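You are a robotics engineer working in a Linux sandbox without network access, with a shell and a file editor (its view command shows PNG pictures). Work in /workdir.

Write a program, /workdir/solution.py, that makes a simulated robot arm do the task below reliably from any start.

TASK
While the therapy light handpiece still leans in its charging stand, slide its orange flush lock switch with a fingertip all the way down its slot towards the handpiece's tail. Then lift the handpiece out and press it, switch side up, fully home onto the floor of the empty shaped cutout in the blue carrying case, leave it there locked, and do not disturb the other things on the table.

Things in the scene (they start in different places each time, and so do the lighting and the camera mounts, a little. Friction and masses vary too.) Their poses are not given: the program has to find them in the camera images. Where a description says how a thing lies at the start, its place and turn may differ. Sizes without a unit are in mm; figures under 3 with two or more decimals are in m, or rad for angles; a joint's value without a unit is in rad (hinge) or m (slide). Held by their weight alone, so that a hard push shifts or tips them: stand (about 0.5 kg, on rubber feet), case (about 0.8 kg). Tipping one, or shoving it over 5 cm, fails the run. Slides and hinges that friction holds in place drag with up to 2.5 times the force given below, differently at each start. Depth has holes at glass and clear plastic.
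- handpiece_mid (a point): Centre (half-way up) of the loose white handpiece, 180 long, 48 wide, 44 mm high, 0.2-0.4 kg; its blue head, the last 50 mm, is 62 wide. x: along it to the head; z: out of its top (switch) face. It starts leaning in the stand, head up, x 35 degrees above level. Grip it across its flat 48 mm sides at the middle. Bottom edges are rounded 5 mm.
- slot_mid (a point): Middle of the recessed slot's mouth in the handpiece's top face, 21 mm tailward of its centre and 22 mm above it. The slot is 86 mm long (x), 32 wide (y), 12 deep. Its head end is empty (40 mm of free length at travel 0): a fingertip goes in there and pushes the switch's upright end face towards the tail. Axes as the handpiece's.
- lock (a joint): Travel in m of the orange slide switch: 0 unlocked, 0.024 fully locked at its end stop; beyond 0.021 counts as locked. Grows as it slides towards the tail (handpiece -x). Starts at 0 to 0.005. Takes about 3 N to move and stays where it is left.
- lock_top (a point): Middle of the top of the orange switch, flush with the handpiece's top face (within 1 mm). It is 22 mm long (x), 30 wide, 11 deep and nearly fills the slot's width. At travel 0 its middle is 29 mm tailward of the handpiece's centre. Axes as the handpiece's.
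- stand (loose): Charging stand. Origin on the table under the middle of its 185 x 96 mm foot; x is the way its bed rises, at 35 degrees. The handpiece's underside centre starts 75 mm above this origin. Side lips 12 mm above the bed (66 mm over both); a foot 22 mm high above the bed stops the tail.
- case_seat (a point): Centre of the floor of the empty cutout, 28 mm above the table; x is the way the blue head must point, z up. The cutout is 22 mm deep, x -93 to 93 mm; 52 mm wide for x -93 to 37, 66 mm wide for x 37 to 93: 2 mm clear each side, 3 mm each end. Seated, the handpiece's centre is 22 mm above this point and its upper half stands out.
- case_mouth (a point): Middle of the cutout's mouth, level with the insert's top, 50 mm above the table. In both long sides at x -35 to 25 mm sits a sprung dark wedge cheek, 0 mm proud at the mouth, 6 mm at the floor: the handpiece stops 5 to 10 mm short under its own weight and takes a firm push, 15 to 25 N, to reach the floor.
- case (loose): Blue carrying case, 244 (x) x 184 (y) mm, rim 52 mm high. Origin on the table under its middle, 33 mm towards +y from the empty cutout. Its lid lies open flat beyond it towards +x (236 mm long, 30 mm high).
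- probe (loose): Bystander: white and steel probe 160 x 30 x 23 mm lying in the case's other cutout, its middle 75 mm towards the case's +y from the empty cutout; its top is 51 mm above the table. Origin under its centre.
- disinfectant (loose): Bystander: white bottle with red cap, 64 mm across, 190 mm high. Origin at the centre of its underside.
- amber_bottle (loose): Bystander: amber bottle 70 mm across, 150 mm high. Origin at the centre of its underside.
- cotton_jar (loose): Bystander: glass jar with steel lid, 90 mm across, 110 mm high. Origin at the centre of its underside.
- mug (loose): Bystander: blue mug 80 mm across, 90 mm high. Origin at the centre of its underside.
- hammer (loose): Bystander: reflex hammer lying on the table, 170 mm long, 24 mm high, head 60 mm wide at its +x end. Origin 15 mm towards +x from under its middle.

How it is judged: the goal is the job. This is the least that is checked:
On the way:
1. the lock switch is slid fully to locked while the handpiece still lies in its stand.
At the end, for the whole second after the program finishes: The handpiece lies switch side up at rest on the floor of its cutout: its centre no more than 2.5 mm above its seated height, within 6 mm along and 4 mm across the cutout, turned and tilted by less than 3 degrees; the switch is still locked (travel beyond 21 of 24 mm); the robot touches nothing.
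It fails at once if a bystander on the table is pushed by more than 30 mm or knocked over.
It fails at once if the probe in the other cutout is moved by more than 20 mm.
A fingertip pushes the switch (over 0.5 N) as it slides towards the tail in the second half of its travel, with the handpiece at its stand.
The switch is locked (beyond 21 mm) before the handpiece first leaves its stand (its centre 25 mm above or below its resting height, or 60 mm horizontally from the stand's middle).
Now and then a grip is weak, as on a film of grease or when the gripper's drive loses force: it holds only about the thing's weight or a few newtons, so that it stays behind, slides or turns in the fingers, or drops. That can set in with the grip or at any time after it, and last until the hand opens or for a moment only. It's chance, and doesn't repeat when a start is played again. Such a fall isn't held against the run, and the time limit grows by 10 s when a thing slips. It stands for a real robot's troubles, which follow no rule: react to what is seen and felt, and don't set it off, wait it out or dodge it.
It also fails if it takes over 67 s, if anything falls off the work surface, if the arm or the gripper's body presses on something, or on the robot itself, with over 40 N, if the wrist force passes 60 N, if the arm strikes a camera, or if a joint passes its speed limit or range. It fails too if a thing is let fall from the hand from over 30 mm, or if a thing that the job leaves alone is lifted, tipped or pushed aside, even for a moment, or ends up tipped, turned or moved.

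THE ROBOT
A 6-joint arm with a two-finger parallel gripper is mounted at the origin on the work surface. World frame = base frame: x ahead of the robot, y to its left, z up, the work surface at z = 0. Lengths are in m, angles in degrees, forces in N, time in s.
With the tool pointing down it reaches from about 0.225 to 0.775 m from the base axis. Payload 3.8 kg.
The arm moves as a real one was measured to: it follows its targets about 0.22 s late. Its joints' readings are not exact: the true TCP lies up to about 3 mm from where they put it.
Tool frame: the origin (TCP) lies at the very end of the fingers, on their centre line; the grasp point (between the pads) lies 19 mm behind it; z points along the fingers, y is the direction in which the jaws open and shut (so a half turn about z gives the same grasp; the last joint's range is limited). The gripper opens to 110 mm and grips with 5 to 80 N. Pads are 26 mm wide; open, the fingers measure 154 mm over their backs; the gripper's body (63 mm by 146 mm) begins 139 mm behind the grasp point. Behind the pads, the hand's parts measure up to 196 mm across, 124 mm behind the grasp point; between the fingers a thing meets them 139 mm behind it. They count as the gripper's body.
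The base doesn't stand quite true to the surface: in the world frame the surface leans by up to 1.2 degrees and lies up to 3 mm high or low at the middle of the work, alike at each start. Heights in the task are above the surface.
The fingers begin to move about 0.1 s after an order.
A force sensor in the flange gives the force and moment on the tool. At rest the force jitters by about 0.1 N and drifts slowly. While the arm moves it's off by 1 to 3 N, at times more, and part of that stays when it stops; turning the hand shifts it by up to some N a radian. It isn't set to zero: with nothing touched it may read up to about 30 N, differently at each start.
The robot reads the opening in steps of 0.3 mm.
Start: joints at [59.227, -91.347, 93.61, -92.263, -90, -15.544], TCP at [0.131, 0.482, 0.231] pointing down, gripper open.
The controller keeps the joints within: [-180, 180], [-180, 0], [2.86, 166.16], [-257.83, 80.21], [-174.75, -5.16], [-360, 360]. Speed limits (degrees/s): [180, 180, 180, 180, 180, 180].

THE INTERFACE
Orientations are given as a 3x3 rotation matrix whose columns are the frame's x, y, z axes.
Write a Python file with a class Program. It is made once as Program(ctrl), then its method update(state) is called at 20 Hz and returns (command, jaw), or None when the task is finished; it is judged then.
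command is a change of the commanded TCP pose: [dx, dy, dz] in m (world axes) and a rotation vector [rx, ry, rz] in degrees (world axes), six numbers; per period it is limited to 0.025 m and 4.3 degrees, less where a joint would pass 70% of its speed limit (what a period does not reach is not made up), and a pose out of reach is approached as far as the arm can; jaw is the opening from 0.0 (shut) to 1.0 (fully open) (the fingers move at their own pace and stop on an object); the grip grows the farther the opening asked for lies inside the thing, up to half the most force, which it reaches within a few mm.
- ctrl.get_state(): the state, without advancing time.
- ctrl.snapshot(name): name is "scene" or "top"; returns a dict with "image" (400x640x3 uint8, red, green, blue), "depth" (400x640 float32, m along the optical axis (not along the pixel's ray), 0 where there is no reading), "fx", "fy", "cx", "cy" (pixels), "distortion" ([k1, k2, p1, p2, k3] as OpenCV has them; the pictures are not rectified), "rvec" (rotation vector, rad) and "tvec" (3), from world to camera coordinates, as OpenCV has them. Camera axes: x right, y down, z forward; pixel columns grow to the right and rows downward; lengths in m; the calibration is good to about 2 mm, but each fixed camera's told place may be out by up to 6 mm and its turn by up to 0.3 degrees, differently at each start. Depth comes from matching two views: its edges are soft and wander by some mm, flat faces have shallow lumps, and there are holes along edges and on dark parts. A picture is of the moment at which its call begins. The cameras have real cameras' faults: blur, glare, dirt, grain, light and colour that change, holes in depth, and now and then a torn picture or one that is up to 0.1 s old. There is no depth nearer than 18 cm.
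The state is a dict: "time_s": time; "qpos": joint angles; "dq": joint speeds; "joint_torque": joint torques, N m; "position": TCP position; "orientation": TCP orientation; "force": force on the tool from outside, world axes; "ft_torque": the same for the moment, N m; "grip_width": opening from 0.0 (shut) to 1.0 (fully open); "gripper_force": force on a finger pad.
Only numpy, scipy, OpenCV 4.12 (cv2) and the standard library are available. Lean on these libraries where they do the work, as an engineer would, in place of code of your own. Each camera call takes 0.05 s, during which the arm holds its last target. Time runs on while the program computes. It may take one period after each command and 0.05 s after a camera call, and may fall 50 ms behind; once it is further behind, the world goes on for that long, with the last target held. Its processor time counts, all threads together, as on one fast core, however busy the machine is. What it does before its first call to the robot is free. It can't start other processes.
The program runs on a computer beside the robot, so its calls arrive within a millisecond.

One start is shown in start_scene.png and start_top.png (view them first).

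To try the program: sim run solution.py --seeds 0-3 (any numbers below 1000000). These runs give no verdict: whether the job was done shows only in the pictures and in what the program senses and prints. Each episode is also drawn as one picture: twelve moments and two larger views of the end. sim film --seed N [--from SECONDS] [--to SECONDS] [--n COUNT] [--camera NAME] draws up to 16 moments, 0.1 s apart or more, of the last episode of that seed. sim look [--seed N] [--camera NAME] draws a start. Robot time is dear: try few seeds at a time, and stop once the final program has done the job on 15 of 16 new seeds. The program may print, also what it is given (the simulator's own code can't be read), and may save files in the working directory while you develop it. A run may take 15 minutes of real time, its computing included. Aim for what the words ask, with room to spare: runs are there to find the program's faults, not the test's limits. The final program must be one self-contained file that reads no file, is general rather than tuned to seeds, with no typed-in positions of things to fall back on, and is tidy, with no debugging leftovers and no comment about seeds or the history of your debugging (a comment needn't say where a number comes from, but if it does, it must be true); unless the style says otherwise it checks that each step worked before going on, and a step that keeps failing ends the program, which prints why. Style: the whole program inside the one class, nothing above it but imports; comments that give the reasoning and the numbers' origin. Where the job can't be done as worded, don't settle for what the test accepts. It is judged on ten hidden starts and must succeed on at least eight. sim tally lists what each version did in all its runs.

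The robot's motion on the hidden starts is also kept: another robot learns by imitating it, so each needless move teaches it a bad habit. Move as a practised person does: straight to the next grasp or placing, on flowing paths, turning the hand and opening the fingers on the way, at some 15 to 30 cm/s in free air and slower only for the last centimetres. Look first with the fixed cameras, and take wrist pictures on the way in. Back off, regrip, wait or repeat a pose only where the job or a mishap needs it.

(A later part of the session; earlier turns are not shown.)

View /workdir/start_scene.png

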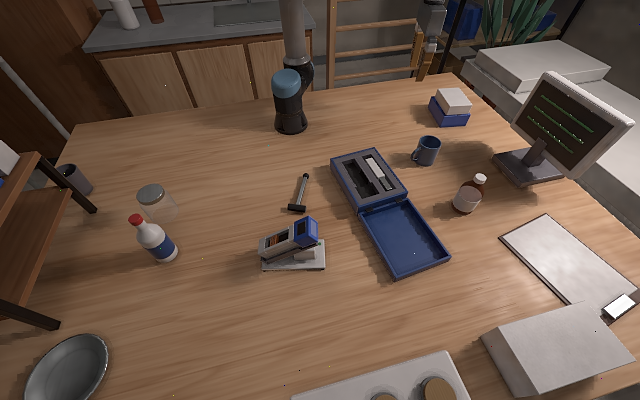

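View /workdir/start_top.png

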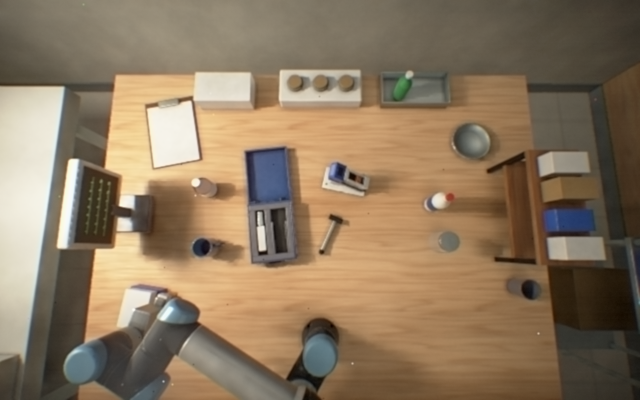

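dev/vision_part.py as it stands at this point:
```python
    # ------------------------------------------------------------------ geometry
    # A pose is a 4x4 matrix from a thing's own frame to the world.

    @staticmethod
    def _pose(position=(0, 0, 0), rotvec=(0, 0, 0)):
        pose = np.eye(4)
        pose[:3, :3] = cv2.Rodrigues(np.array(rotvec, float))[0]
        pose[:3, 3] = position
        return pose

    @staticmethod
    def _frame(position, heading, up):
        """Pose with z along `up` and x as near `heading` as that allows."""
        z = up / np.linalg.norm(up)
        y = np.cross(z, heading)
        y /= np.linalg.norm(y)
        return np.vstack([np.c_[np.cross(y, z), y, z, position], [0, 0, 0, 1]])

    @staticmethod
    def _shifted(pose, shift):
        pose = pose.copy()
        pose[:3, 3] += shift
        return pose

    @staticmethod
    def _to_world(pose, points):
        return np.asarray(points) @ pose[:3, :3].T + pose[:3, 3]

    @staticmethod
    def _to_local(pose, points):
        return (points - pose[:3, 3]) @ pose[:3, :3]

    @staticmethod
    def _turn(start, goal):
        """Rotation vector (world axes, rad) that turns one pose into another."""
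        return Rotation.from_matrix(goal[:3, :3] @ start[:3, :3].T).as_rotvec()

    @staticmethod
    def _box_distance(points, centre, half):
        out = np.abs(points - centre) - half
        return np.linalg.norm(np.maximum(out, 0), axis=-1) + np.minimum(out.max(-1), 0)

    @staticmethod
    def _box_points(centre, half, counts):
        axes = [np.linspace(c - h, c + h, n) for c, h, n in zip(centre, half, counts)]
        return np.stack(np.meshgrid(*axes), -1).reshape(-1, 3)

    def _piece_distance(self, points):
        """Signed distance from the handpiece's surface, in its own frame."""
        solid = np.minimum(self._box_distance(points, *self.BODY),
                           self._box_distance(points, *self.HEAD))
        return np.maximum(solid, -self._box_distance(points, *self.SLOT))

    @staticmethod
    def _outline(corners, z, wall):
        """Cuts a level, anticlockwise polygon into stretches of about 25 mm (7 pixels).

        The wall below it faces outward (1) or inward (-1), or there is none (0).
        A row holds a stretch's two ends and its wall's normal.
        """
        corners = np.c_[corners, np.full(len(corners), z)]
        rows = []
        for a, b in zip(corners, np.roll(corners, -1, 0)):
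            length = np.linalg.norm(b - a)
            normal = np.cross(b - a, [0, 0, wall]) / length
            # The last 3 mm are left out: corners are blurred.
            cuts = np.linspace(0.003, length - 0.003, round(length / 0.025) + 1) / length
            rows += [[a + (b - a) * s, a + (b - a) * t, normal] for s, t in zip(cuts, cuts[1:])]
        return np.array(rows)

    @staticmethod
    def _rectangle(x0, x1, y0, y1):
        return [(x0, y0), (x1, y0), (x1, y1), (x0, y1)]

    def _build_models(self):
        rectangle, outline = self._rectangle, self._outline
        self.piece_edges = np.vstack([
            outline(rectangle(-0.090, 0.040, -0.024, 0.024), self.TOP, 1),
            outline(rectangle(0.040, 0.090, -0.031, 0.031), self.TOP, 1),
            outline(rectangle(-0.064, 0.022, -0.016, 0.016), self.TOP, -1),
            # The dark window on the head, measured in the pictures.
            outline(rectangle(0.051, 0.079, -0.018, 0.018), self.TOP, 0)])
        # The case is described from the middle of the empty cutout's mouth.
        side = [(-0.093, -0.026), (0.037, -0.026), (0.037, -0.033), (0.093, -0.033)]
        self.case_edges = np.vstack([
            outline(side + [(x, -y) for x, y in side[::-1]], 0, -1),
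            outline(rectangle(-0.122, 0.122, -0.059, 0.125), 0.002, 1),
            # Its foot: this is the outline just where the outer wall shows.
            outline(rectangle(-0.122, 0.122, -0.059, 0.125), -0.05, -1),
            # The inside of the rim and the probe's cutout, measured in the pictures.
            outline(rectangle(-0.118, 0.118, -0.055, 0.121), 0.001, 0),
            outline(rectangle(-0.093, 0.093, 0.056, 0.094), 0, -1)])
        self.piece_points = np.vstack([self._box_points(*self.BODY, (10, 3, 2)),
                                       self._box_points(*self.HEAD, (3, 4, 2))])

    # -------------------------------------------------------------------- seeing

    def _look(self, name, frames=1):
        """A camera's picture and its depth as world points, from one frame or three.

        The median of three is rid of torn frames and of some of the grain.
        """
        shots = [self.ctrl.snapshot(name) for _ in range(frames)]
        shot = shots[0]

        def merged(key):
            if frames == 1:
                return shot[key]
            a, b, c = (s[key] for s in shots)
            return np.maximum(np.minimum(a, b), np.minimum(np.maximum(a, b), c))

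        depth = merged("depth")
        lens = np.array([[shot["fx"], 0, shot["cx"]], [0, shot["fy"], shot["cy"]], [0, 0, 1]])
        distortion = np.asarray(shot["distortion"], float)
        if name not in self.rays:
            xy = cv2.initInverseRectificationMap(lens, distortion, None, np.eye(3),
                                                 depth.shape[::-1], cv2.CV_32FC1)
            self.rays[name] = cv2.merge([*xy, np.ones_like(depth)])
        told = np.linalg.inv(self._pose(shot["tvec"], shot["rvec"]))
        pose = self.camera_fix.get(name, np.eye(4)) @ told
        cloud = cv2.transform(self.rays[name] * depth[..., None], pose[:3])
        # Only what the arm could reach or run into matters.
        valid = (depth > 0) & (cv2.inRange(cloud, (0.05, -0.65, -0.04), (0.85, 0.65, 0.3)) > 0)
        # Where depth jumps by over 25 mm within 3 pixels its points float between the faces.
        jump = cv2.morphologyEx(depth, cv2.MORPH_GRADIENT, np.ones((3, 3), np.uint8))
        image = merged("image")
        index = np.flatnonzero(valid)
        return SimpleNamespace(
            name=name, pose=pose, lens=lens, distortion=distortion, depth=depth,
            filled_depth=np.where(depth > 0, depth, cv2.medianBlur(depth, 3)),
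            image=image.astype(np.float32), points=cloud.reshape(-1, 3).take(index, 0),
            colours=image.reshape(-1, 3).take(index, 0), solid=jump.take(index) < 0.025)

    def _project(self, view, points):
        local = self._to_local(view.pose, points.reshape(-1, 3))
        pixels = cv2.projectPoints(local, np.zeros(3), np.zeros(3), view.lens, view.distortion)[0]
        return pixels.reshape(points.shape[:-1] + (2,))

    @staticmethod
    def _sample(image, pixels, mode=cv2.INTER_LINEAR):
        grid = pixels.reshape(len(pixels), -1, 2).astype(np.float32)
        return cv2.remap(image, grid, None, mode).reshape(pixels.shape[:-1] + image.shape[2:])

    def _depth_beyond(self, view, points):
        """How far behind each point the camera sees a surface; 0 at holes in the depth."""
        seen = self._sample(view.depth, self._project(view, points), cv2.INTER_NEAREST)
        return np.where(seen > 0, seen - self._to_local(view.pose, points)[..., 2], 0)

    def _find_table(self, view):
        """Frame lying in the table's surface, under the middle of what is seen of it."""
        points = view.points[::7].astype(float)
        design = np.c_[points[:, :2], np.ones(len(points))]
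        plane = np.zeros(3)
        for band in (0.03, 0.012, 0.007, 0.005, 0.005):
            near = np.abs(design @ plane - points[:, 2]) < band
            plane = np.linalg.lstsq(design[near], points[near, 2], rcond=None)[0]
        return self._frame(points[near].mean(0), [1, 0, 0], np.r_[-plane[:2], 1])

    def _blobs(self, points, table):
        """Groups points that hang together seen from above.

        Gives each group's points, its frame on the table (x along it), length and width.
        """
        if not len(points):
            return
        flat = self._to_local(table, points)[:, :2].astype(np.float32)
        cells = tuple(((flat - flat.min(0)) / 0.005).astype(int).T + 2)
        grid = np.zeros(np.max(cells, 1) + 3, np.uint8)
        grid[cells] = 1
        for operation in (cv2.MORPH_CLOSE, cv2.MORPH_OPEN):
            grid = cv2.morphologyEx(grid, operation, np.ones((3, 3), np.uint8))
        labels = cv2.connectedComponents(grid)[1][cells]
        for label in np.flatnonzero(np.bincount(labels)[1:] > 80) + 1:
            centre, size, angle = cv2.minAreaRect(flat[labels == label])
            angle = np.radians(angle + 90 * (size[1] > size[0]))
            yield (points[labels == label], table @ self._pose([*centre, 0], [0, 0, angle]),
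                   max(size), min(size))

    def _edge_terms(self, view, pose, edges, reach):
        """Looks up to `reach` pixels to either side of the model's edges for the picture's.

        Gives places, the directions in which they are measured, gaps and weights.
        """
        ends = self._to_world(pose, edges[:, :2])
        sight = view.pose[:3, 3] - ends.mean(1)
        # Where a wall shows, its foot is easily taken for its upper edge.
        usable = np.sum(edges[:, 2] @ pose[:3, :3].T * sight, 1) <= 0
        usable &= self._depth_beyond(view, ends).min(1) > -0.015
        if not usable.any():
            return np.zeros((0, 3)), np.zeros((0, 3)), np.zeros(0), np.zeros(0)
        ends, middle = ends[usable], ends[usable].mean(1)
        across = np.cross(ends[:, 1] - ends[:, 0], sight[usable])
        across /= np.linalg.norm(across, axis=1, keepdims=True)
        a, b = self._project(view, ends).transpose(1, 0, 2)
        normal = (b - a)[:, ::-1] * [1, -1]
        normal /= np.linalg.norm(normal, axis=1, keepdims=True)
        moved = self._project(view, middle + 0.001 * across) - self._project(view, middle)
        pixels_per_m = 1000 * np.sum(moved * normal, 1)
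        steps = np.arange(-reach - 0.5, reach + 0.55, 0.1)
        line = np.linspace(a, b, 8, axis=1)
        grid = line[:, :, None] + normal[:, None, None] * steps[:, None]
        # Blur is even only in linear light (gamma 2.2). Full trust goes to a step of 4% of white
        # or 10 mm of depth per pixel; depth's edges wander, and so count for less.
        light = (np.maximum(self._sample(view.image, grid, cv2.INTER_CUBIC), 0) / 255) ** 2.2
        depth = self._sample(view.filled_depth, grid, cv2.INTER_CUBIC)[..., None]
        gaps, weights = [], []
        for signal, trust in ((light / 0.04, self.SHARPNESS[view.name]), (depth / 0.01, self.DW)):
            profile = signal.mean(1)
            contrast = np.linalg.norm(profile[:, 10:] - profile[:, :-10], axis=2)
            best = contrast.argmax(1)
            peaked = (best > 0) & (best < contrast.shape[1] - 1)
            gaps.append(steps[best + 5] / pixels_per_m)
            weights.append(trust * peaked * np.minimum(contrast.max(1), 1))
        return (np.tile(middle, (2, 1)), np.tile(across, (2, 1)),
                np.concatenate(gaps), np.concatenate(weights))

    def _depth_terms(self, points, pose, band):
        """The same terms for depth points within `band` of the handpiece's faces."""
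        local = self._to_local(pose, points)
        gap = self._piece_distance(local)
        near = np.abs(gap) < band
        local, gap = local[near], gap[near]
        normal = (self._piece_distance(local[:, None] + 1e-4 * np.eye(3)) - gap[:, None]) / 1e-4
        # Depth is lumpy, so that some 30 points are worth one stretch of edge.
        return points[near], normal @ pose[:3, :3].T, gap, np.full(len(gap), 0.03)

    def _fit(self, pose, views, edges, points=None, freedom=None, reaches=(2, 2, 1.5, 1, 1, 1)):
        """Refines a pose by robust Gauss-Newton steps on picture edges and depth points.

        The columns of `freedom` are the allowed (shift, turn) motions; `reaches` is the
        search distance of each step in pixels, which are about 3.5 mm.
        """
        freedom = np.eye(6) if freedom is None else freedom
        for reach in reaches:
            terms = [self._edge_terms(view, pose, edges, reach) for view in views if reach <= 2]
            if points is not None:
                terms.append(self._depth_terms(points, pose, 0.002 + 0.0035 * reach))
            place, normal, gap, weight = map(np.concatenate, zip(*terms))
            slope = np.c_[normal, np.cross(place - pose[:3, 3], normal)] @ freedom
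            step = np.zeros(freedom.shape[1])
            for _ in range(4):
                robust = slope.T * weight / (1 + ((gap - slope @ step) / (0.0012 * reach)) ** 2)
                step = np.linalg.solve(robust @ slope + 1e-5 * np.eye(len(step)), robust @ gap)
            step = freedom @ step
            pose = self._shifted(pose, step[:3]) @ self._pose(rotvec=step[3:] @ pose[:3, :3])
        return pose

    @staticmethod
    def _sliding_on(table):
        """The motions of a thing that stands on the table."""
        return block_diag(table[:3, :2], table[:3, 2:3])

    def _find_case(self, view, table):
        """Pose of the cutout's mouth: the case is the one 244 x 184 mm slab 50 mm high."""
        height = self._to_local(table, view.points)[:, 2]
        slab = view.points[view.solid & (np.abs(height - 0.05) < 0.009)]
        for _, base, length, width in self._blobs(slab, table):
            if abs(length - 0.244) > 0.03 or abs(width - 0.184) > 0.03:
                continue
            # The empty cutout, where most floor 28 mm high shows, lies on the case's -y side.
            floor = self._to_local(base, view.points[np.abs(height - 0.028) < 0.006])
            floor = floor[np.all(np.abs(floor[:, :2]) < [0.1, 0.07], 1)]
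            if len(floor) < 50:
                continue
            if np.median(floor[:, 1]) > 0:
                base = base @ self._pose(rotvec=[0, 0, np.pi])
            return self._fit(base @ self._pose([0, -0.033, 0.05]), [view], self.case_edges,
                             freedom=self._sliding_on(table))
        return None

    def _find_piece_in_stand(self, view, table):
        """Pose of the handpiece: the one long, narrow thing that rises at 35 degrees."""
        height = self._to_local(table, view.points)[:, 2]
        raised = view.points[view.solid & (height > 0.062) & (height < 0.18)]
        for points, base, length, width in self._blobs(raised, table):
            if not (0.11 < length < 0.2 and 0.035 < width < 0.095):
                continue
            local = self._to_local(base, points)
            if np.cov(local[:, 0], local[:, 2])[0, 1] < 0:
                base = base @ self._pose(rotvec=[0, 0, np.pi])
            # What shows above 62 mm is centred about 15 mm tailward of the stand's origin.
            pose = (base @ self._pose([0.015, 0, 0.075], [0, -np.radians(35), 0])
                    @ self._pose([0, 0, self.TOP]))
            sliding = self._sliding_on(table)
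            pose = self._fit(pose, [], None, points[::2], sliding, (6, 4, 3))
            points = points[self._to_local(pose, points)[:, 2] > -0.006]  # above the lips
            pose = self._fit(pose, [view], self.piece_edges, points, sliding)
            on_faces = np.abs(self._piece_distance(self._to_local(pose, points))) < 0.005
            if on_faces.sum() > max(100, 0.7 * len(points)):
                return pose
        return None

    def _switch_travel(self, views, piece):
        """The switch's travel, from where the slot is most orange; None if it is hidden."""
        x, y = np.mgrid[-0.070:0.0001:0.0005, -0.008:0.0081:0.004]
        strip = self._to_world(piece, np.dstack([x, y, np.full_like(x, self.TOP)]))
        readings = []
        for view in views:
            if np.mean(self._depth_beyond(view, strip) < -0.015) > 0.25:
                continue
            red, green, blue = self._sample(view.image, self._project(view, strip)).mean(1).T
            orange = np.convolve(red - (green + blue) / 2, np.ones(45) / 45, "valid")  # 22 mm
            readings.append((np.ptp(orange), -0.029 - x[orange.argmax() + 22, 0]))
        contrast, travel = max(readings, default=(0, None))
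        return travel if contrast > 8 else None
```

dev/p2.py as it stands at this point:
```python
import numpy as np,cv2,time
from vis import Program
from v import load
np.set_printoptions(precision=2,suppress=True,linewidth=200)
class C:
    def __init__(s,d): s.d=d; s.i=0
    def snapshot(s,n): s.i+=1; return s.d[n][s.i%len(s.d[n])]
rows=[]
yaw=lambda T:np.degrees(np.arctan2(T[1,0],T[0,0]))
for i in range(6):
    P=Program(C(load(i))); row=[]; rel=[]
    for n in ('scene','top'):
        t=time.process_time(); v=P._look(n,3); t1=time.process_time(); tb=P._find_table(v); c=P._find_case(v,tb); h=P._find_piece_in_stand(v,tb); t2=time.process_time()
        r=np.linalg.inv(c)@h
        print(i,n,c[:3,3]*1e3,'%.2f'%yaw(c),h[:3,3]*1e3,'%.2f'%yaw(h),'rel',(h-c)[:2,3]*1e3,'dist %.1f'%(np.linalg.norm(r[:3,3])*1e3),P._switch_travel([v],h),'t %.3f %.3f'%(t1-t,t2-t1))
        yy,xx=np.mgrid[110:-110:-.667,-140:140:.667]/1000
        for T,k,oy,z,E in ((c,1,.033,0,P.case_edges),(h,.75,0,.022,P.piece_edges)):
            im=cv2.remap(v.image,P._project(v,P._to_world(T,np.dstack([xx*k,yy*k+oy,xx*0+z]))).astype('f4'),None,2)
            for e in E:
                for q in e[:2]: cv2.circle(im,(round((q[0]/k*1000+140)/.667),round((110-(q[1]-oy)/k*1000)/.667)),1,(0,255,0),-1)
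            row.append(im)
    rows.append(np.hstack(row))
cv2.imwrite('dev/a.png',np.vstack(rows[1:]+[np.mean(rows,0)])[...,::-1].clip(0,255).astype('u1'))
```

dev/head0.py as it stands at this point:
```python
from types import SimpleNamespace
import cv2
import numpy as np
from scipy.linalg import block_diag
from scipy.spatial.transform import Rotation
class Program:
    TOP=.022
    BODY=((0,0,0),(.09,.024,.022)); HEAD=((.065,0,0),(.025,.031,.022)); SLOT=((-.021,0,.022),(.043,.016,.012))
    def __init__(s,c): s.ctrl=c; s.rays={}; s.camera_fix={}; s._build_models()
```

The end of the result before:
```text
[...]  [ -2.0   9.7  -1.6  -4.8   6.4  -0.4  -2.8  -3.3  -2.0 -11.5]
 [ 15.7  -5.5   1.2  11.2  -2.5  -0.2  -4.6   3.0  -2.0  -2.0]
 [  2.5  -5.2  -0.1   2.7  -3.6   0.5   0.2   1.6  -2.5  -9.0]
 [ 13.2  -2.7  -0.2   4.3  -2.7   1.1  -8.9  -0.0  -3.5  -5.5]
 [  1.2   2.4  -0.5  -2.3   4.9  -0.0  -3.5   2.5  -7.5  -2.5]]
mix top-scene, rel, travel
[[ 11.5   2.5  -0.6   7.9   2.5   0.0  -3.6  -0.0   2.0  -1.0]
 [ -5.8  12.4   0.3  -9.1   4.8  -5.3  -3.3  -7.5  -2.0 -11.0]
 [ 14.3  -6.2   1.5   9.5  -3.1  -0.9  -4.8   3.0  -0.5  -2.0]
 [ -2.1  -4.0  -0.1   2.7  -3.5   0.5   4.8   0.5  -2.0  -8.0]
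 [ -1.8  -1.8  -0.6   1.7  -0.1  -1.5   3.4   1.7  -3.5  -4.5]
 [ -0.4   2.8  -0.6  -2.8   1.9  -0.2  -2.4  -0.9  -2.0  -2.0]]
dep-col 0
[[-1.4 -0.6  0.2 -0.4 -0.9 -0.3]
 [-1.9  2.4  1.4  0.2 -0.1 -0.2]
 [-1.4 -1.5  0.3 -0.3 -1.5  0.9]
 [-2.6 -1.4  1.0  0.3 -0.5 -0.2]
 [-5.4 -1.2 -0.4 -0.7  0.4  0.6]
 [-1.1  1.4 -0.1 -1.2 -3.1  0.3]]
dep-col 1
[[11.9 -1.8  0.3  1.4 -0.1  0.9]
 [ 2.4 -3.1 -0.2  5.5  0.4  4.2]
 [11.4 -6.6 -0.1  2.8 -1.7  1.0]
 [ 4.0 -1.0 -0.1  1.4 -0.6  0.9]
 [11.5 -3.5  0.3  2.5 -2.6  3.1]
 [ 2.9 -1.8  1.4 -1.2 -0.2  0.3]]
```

```bash
cd /workdir; python3 - <<'E'
s=open('dev/vision_part.py').read()
a=s.index('    @staticmethod\n    def _outline'); b=s.index('    # -------------------------------------------------------------------- seeing')
s=s[:a]+'''    @staticmethod
    def _tile(x0, x1, y0, y1, z):
        """A level face. Corners run anticlockwise seen from the side a face shows."""
        return [[(x0, y0, z), (x1, y0, z), (x1, y1, z), (x0, y1, z)]]

    @staticmethod
    def _walls(outline, foot):
        """Faces from an outline down to `foot`: outward if it is anticlockwise, else inward."""
        return [[b, a, (*a[:2], foot), (*b[:2], foot)]
                for a, b in zip(outline, outline[1:] + outline[:1])]

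    def _piece_faces(self, travel):
        """The handpiece's faces in painting order, for a viewer on its switch side (in mm)."""
        tile, walls = self._tile, self._walls
        body, head = tile(-90, 40, -24, 24, 22), tile(40, 90, -31, 31, 22)
        slot = tile(-64, 22, -16, 16, 22)
        switch = tile(-40 - 1000 * travel, -18 - 1000 * travel, -15, 15, 22)
        # The walls end where the rounded bottom edge turns away.
        right, _, left, tail = walls(body[0], -20)
        *head_walls, shoulder = walls(head[0], -20)
        return np.array(
            slot + walls(slot[0][::-1], 10) + walls(switch[0], 11) + switch
            + [shoulder, right, left, tail] + head_walls
            + tile(-90, -64, -24, 24, 22) + tile(22, 40, -24, 24, 22)
            + tile(-64, 22, -24, -16, 22) + tile(-64, 22, 16, 24, 22)
            + head + tile(51, 79, -18, 18, 22)  # a dark window, measured in the pictures
        ) / 1000

    def _case_faces(self):
        """The same for the case, from the middle of the empty cutout's mouth."""
        tile, walls = self._tile, self._walls
        rim = tile(-122, 122, -59, 125, 2)
        insert = tile(-118, 118, -55, 121, 2)  # the rim measures 4 mm in the pictures
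        side = [(-93, 26, 0), (37, 26, 0), (37, 33, 0), (93, 33, 0)]
        cutout = side + [(x, -y, z) for x, y, z in side[::-1]]
        cheeks = [[(25, 26, 0), (-35, 26, 0), (-35, 20, -22), (25, 20, -22)],
                  [(-35, -26, 0), (25, -26, 0), (25, -20, -22), (-35, -20, -22)]]
        return np.array(
            tile(-93, -35, -26, 26, 0) + tile(-35, 37, -26, 26, 0) + tile(37, 93, -33, 33, 0)
            + walls(cutout, -22) + cheeks + walls(insert[0][::-1], 0)
            + tile(-118, -93, -55, 121, 0) + tile(93, 118, -55, 121, 0)
            + tile(-93, 37, -55, -26, 0) + tile(37, 93, -55, -33, 0)
            + tile(-93, 37, 26, 121, 0) + tile(37, 93, 33, 121, 0) + walls(rim[0], -50)
            + [[rim[0][i - 1], rim[0][i], insert[0][i], insert[0][i - 1]] for i in range(4)]
        ) / 1000

'''+s[b:]
s=s.replace("\n            filled_depth=np.where(depth > 0, depth, cv2.medianBlur(depth, 3)),","")
a=s.index('    def _edge_terms'); b=s.index('    @staticmethod\n    def _sliding_on')
s=s[:a]+'''    def _picture_terms(self, view, pose, faces, freedom, ignore):
        """Paints the faces over the picture and compares; gives slopes and residuals.

        Every face, and every sector of the background, takes the colour that fits it best, so
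        lighting, glare and dirt matter little. The hulls of the point sets in `ignore` are
        left out, and so is whatever stands in front.
        """
        fine, sectors, blur = 4, 16, self.BLUR[view.name]
        corners = self._to_world(pose, faces)
        pixels = self._project(view, corners).reshape(-1, 2)
        low = np.maximum(pixels.min(0).astype(int) - 4, 0)
        high = np.minimum(pixels.max(0).astype(int) + 6, view.depth.shape[::-1])
        (w, h), crop = high - low, np.s_[low[1]:high[1], low[0]:high[0]]
        v, u = np.mgrid[-1:1:h * 1j, -1:1:w * 1j]
        backdrop = (np.arctan2(v, u) / (2 * np.pi) * sectors % sectors).astype(np.uint8)
        backdrop = backdrop.repeat(fine, 0).repeat(fine, 1)

        def paint(step):
            quads = self._project(view, self._to_world(self._stepped(pose, step), faces))
            quads = np.rint(((quads - low + 0.5) * fine - 0.5) * 16).astype(np.int32)
            labels = backdrop.copy()
            for label, quad in enumerate(quads, sectors):
                if cv2.contourArea(quad, oriented=True) < 0:
                    cv2.fillConvexPoly(labels, quad, label, shift=4)
            return labels

        def render(step):
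            picture = cv2.resize(colours.take(paint(step), 0), (w, h), interpolation=cv2.INTER_AREA)
            return cv2.GaussianBlur(picture, (0, 0), blur)[used]

        count = sectors + len(faces)
        cell = np.arange(h * w).reshape(h, w).repeat(fine, 0).repeat(fine, 1)
        cover = np.bincount((cell * count + paint(np.zeros(6))).ravel(), minlength=h * w * count)
        cover = cover.reshape(h, w, count).astype(np.float32) / fine ** 2
        hidden = (view.depth[crop] > 0) & (
            view.depth[crop] < self._to_local(view.pose, corners)[..., 2].min() - 0.015)
        hidden = hidden.astype(np.uint8)
        for points in ignore:
            outline = np.rint(self._project(view, points) - low).astype(np.int32)
            cv2.fillConvexPoly(hidden, cv2.convexHull(outline), 1)
        used = (binary_dilation(cover[..., sectors:].any(2), iterations=2)
                & ~binary_dilation(hidden, iterations=2))
        if used.sum() < 100:
            return np.zeros((0, freedom.shape[1])), np.zeros(0)
        cover = cv2.GaussianBlur(cover, (0, 0), blur)[used]
        light = (view.image[crop][used] / 255) ** self.GAMMA  # blur is even only in linear light
        colours = np.linalg.solve(cover.T @ cover + 0.01 * np.eye(count),
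                                  cover.T @ light + 0.01 * light.mean(0))
        colours = colours.clip(0, 1.2).astype(np.float32)
        model = cover @ colours
        # Steps of 1 mm and 0.015 rad move the edges by about a third of a pixel.
        sizes = np.where(np.abs(freedom[:3]).any(0), 0.001, 0.015)
        slope = np.dstack([(render(size * way) - render(-size * way)) / (2 * size)
                           for size, way in zip(sizes, freedom.T)])
        noise = np.sqrt(model + 0.02)  # grain and texture grow with brightness
        noise *= 1.5 * np.median(np.abs(light - model) / noise) + 1e-4
        residual = (light - model) / noise
        # Cauchy weights; the three colours and neighbouring pixels err together.
        weight = 0.15 / blur / np.sqrt(1 + (residual / 3) ** 2)
        return ((slope * (weight / noise)[..., None]).reshape(-1, len(sizes)),
                (residual * weight).ravel())

    def _depth_terms(self, points, pose, freedom, band):
        """Slopes and residuals for the depth points within `band` of the handpiece's faces."""
        local = self._to_local(pose, points)
        gap = self._piece_distance(local)
        near = np.abs(gap) < band
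        local, gap = local[near], gap[near]
        normal = (self._piece_distance(local[:, None] + 1e-4 * np.eye(3)) - gap[:, None]) / 1e-4
        slope = np.c_[normal @ pose[:3, :3].T, np.cross(local, normal) @ pose[:3, :3].T] @ freedom
        # Depth errs by 2 mm in lumps of some 25 pixels, as if by 10 mm at each alone.
        weight = 1 / 0.01 / np.sqrt(1 + (2.5 * gap / band) ** 2)
        return slope * weight[:, None], gap * weight

    def _stepped(self, pose, step):
        """The pose shifted, and turned about its own origin, along the world's axes."""
        return self._shifted(pose, step[:3]) @ self._pose(rotvec=step[3:] @ pose[:3, :3])

    def _fit(self, pose, freedom, points=None, bands=(0.006,) * 4, views=(), faces=None, ignore=()):
        """Refines a pose on depth points and pictures, one Gauss-Newton step for each band.

        The columns of `freedom` are the allowed (shift, turn) motions.
        """
        for band in bands:
            # Damping: what is not seen to within 20 mm or 0.2 rad stays as it is.
            terms = [(np.diag([50, 50, 50, 5, 5, 5]) @ freedom, np.zeros(6))]
            terms += [self._picture_terms(view, pose, faces, freedom, ignore) for view in views]
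            if points is not None:
                terms.append(self._depth_terms(points, pose, freedom, band))
            slope, residual = map(np.concatenate, zip(*terms))
            step = freedom @ np.linalg.solve(slope.T @ slope, slope.T @ residual)
            pose = self._stepped(pose, step)
            if band == bands[-1] and np.abs(step / np.repeat([2e-4, 2e-3], 3)).max() < 1:
                break
        return pose

'''+s[b:]
s=s.replace('''            return self._fit(base @ self._pose([0, -0.033, 0.05]), [view], self.case_edges,
                             freedom=self._sliding_on(table))''','''            # The probe lies loose, and so says nothing of the case's place.
            probe = self._box_points((0, 0.042, 0.05), (0.093, 0.019, 0), (2, 2, 1))
            return self._fit(base @ self._pose([0, -0.033, 0.05]), self._sliding_on(table),
                             views=[view], faces=self._case_faces(),
                             ignore=[self._to_world(base, probe)])''')
s=s.replace("self._fit(pose, [], None, points[::2], sliding, (6, 4, 3))","self._fit(pose, sliding, points, (0.025, 0.015, 0.01, 0.007))")
s=s.replace("self._fit(pose, [view], self.piece_edges, points, sliding)","self._fit(pose, sliding, points, views=[view], faces=self._piece_faces(0.0025))")
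open('dev/vision_part.py','w').write(s)
E
sed -i 's/^from scipy.spatial/from scipy.ndimage import binary_dilation\nfrom scipy.spatial/; s/^    TOP=.022/    TOP=.022; GAMMA=2.2; BLUR=dict(scene=.5,top=1.1)/' dev/head0.py
cat dev/head0.py dev/vision_part.py > dev/vis.py
python3 - <<'E'
s=open('/workdir/dev/p2.py').read()
s=s.replace("P.case_edges","P._case_faces()").replace("P.piece_edges","P._piece_faces(0)").replace("for q in e[:2]:","for q in e[abs(e[:,2]-z)<.003]:")
open('/workdir/dev/p2.py','w').write(s)
E
OMP_NUM_THREADS=1 python3 dev/p2.py
```

View /workdir/dev/a.png

```text
Traceback (most recent call last):
  File "/workdir/dev/p2.py", line 11, in <module>
    P=Program(C(load(i))); row=[]; rel=[]
  File "/workdir/dev/vis.py", line 10, in __init__
    def __init__(s,c): s.ctrl=c; s.rays={}; s.camera_fix={}; s._build_models()
                                                             ^^^^^^^^^^^^^^^
AttributeError: 'Program' object has no attribute '_build_models'
```

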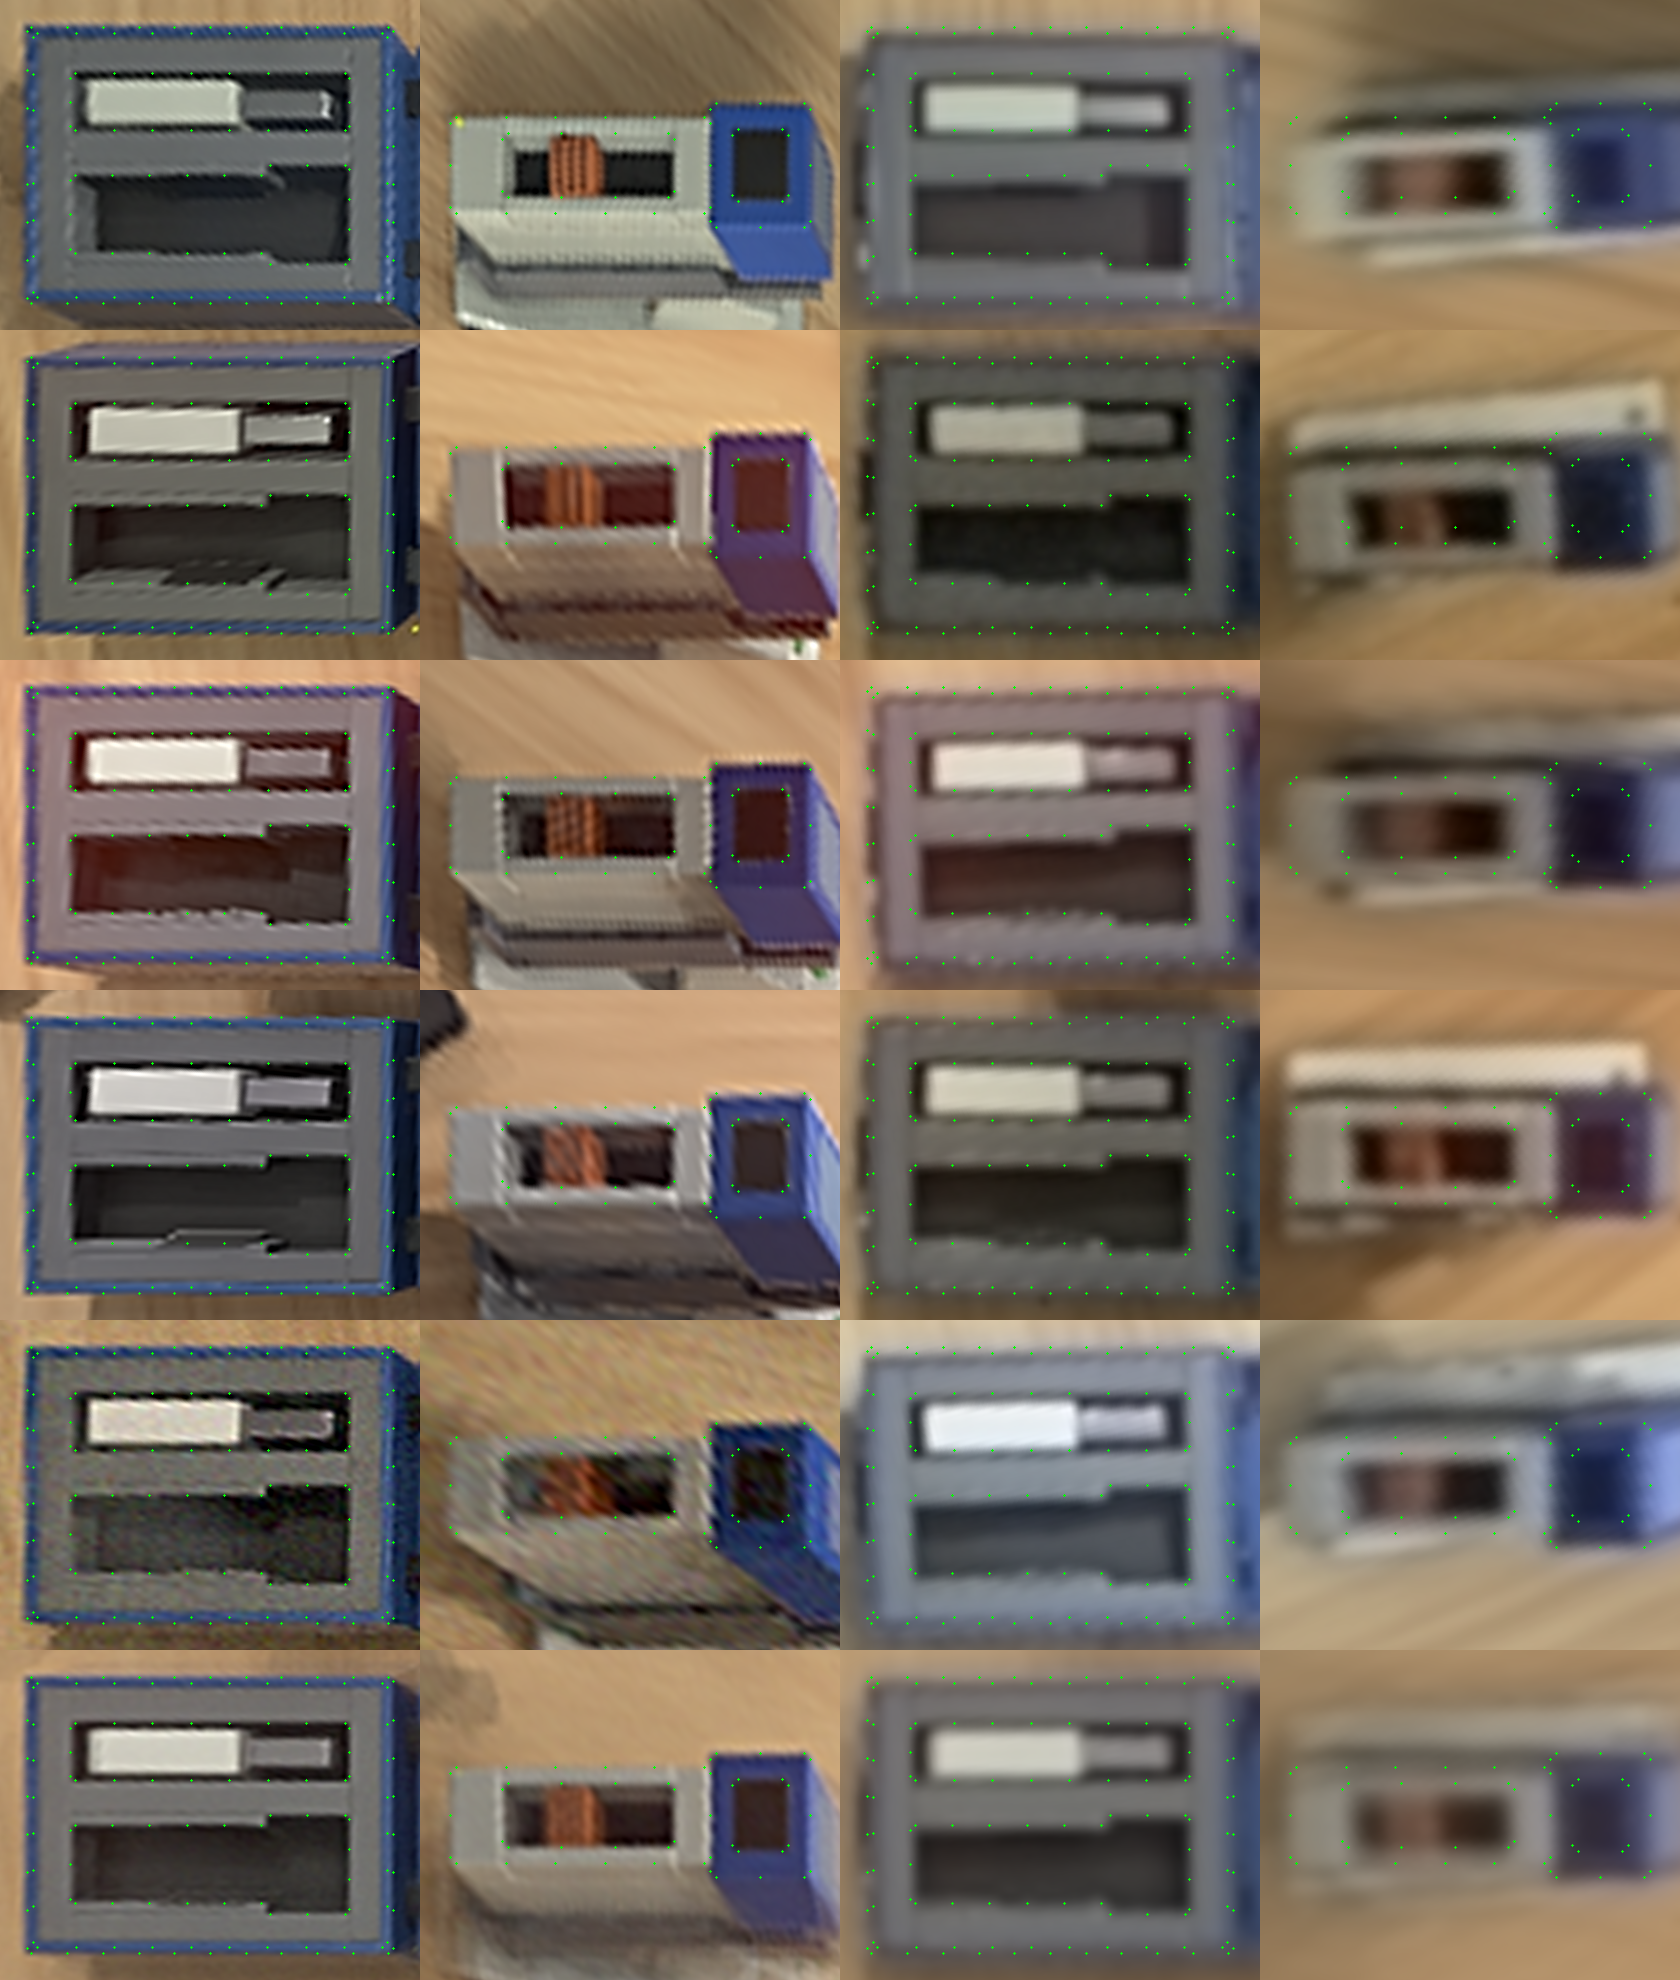

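```bash
cd /workdir; sed -i 's/; s._build_models()//' dev/head0.py
python3 - <<'E'
s=open('dev/vision_part.py').read()
s=s.replace('''        colours = np.linalg.solve(cover.T @ cover + 0.01 * np.eye(count),
                                  cover.T @ light + 0.01 * light.mean(0))
''','''        to_colours = np.linalg.inv(cover.T @ cover + 0.05 * np.eye(count)) @ cover.T
        colours = light.mean(0) + to_colours @ (light - light.mean(0))
''')
s=s.replace('''        noise = np.sqrt(model''','''        # What other colours would explain just as well says nothing about the pose.
        slope -= np.tensordot(cover, np.tensordot(to_colours, slope, 1), 1)
        noise = np.sqrt(model''')
open('dev/vision_part.py','w').write(s)
E
cat dev/head0.py dev/vision_part.py > dev/vis.py; OMP_NUM_THREADS=1 python3 dev/p2.py
```

View /workdir/dev/a.png

```text
0 scene [ 535.15 -161.01   57.69] 5.56 [540.24 130.79 104.57] 89.28 rel [  5.09 291.8 ] dist 295.6 0.0015000000000000048 t 0.066 0.091
0 top [ 541.18 -159.08   53.21] 5.41 [540.11 133.23  99.25] 91.50 rel [ -1.07 292.3 ] dist 295.9 -0.0019999999999999983 t 0.044 0.044
1 scene [573.76 194.57  53.58] -2.34 [ 579.86 -264.65   91.24] 120.27 rel [   6.11 -459.23] dist 460.8 -0.0014999999999999979 t 0.043 0.073
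1 top [566.94 203.63  53.02] -2.42 [ 573.2  -257.48   89.54] 119.39 rel [   6.26 -461.1 ] dist 462.6 -0.008499999999999997 t 0.042 0.047
2 scene [ 503.26 -296.05   44.97] -11.28 [587.8  125.35  95.54] 74.36 rel [ 84.54 421.4 ] dist 432.8 -0.000499999999999997 t 0.041 0.065
2 top [ 510.71 -298.16   53.47] -11.25 [590.46 123.99 102.09] 70.40 rel [ 79.75 422.16] dist 432.4 -0.0019999999999999983 t 0.040 0.046
3 scene [496.46 131.77  49.43] -8.55 [ 578.32 -257.48   91.25] 109.64 rel [  81.87 -389.25] dist 400.0 -0.0019999999999999983 t 0.041 0.063
3 top [497.61 126.39  54.61] -8.62 [ 577.86 -262.13   96.99] 107.42 rel [  80.25 -388.52] dist 399.0 -0.007999999999999997 t 0.042 0.040
4 scene [ 506.57 -121.66   55.58] -8.06 [597.1  143.85 102.8 ] 60.04 rel [ 90.53 265.51] dist 284.5 -0.003999999999999993 t 0.041 0.061
4 top [ 502.87 -122.57   42.01] -8.21 [593.15 148.11  89.  ] 56.77 rel [ 90.28 270.68] dist 289.2 -0.0034999999999999927 t 0.043 0.046
5 scene [531.06 135.78  55.51] -11.39 [ 525.17 -212.71   95.87] 72.73 rel [  -5.89 -348.49] dist 350.9 -0.0029999999999999923 t 0.042 0.059
5 top [528.82 138.02  50.98] -12.23 [ 519.08 -209.96   90.42] 70.59 rel [  -9.74 -347.98] dist 350.3 -0.0024999999999999988 t 0.041 0.039
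```

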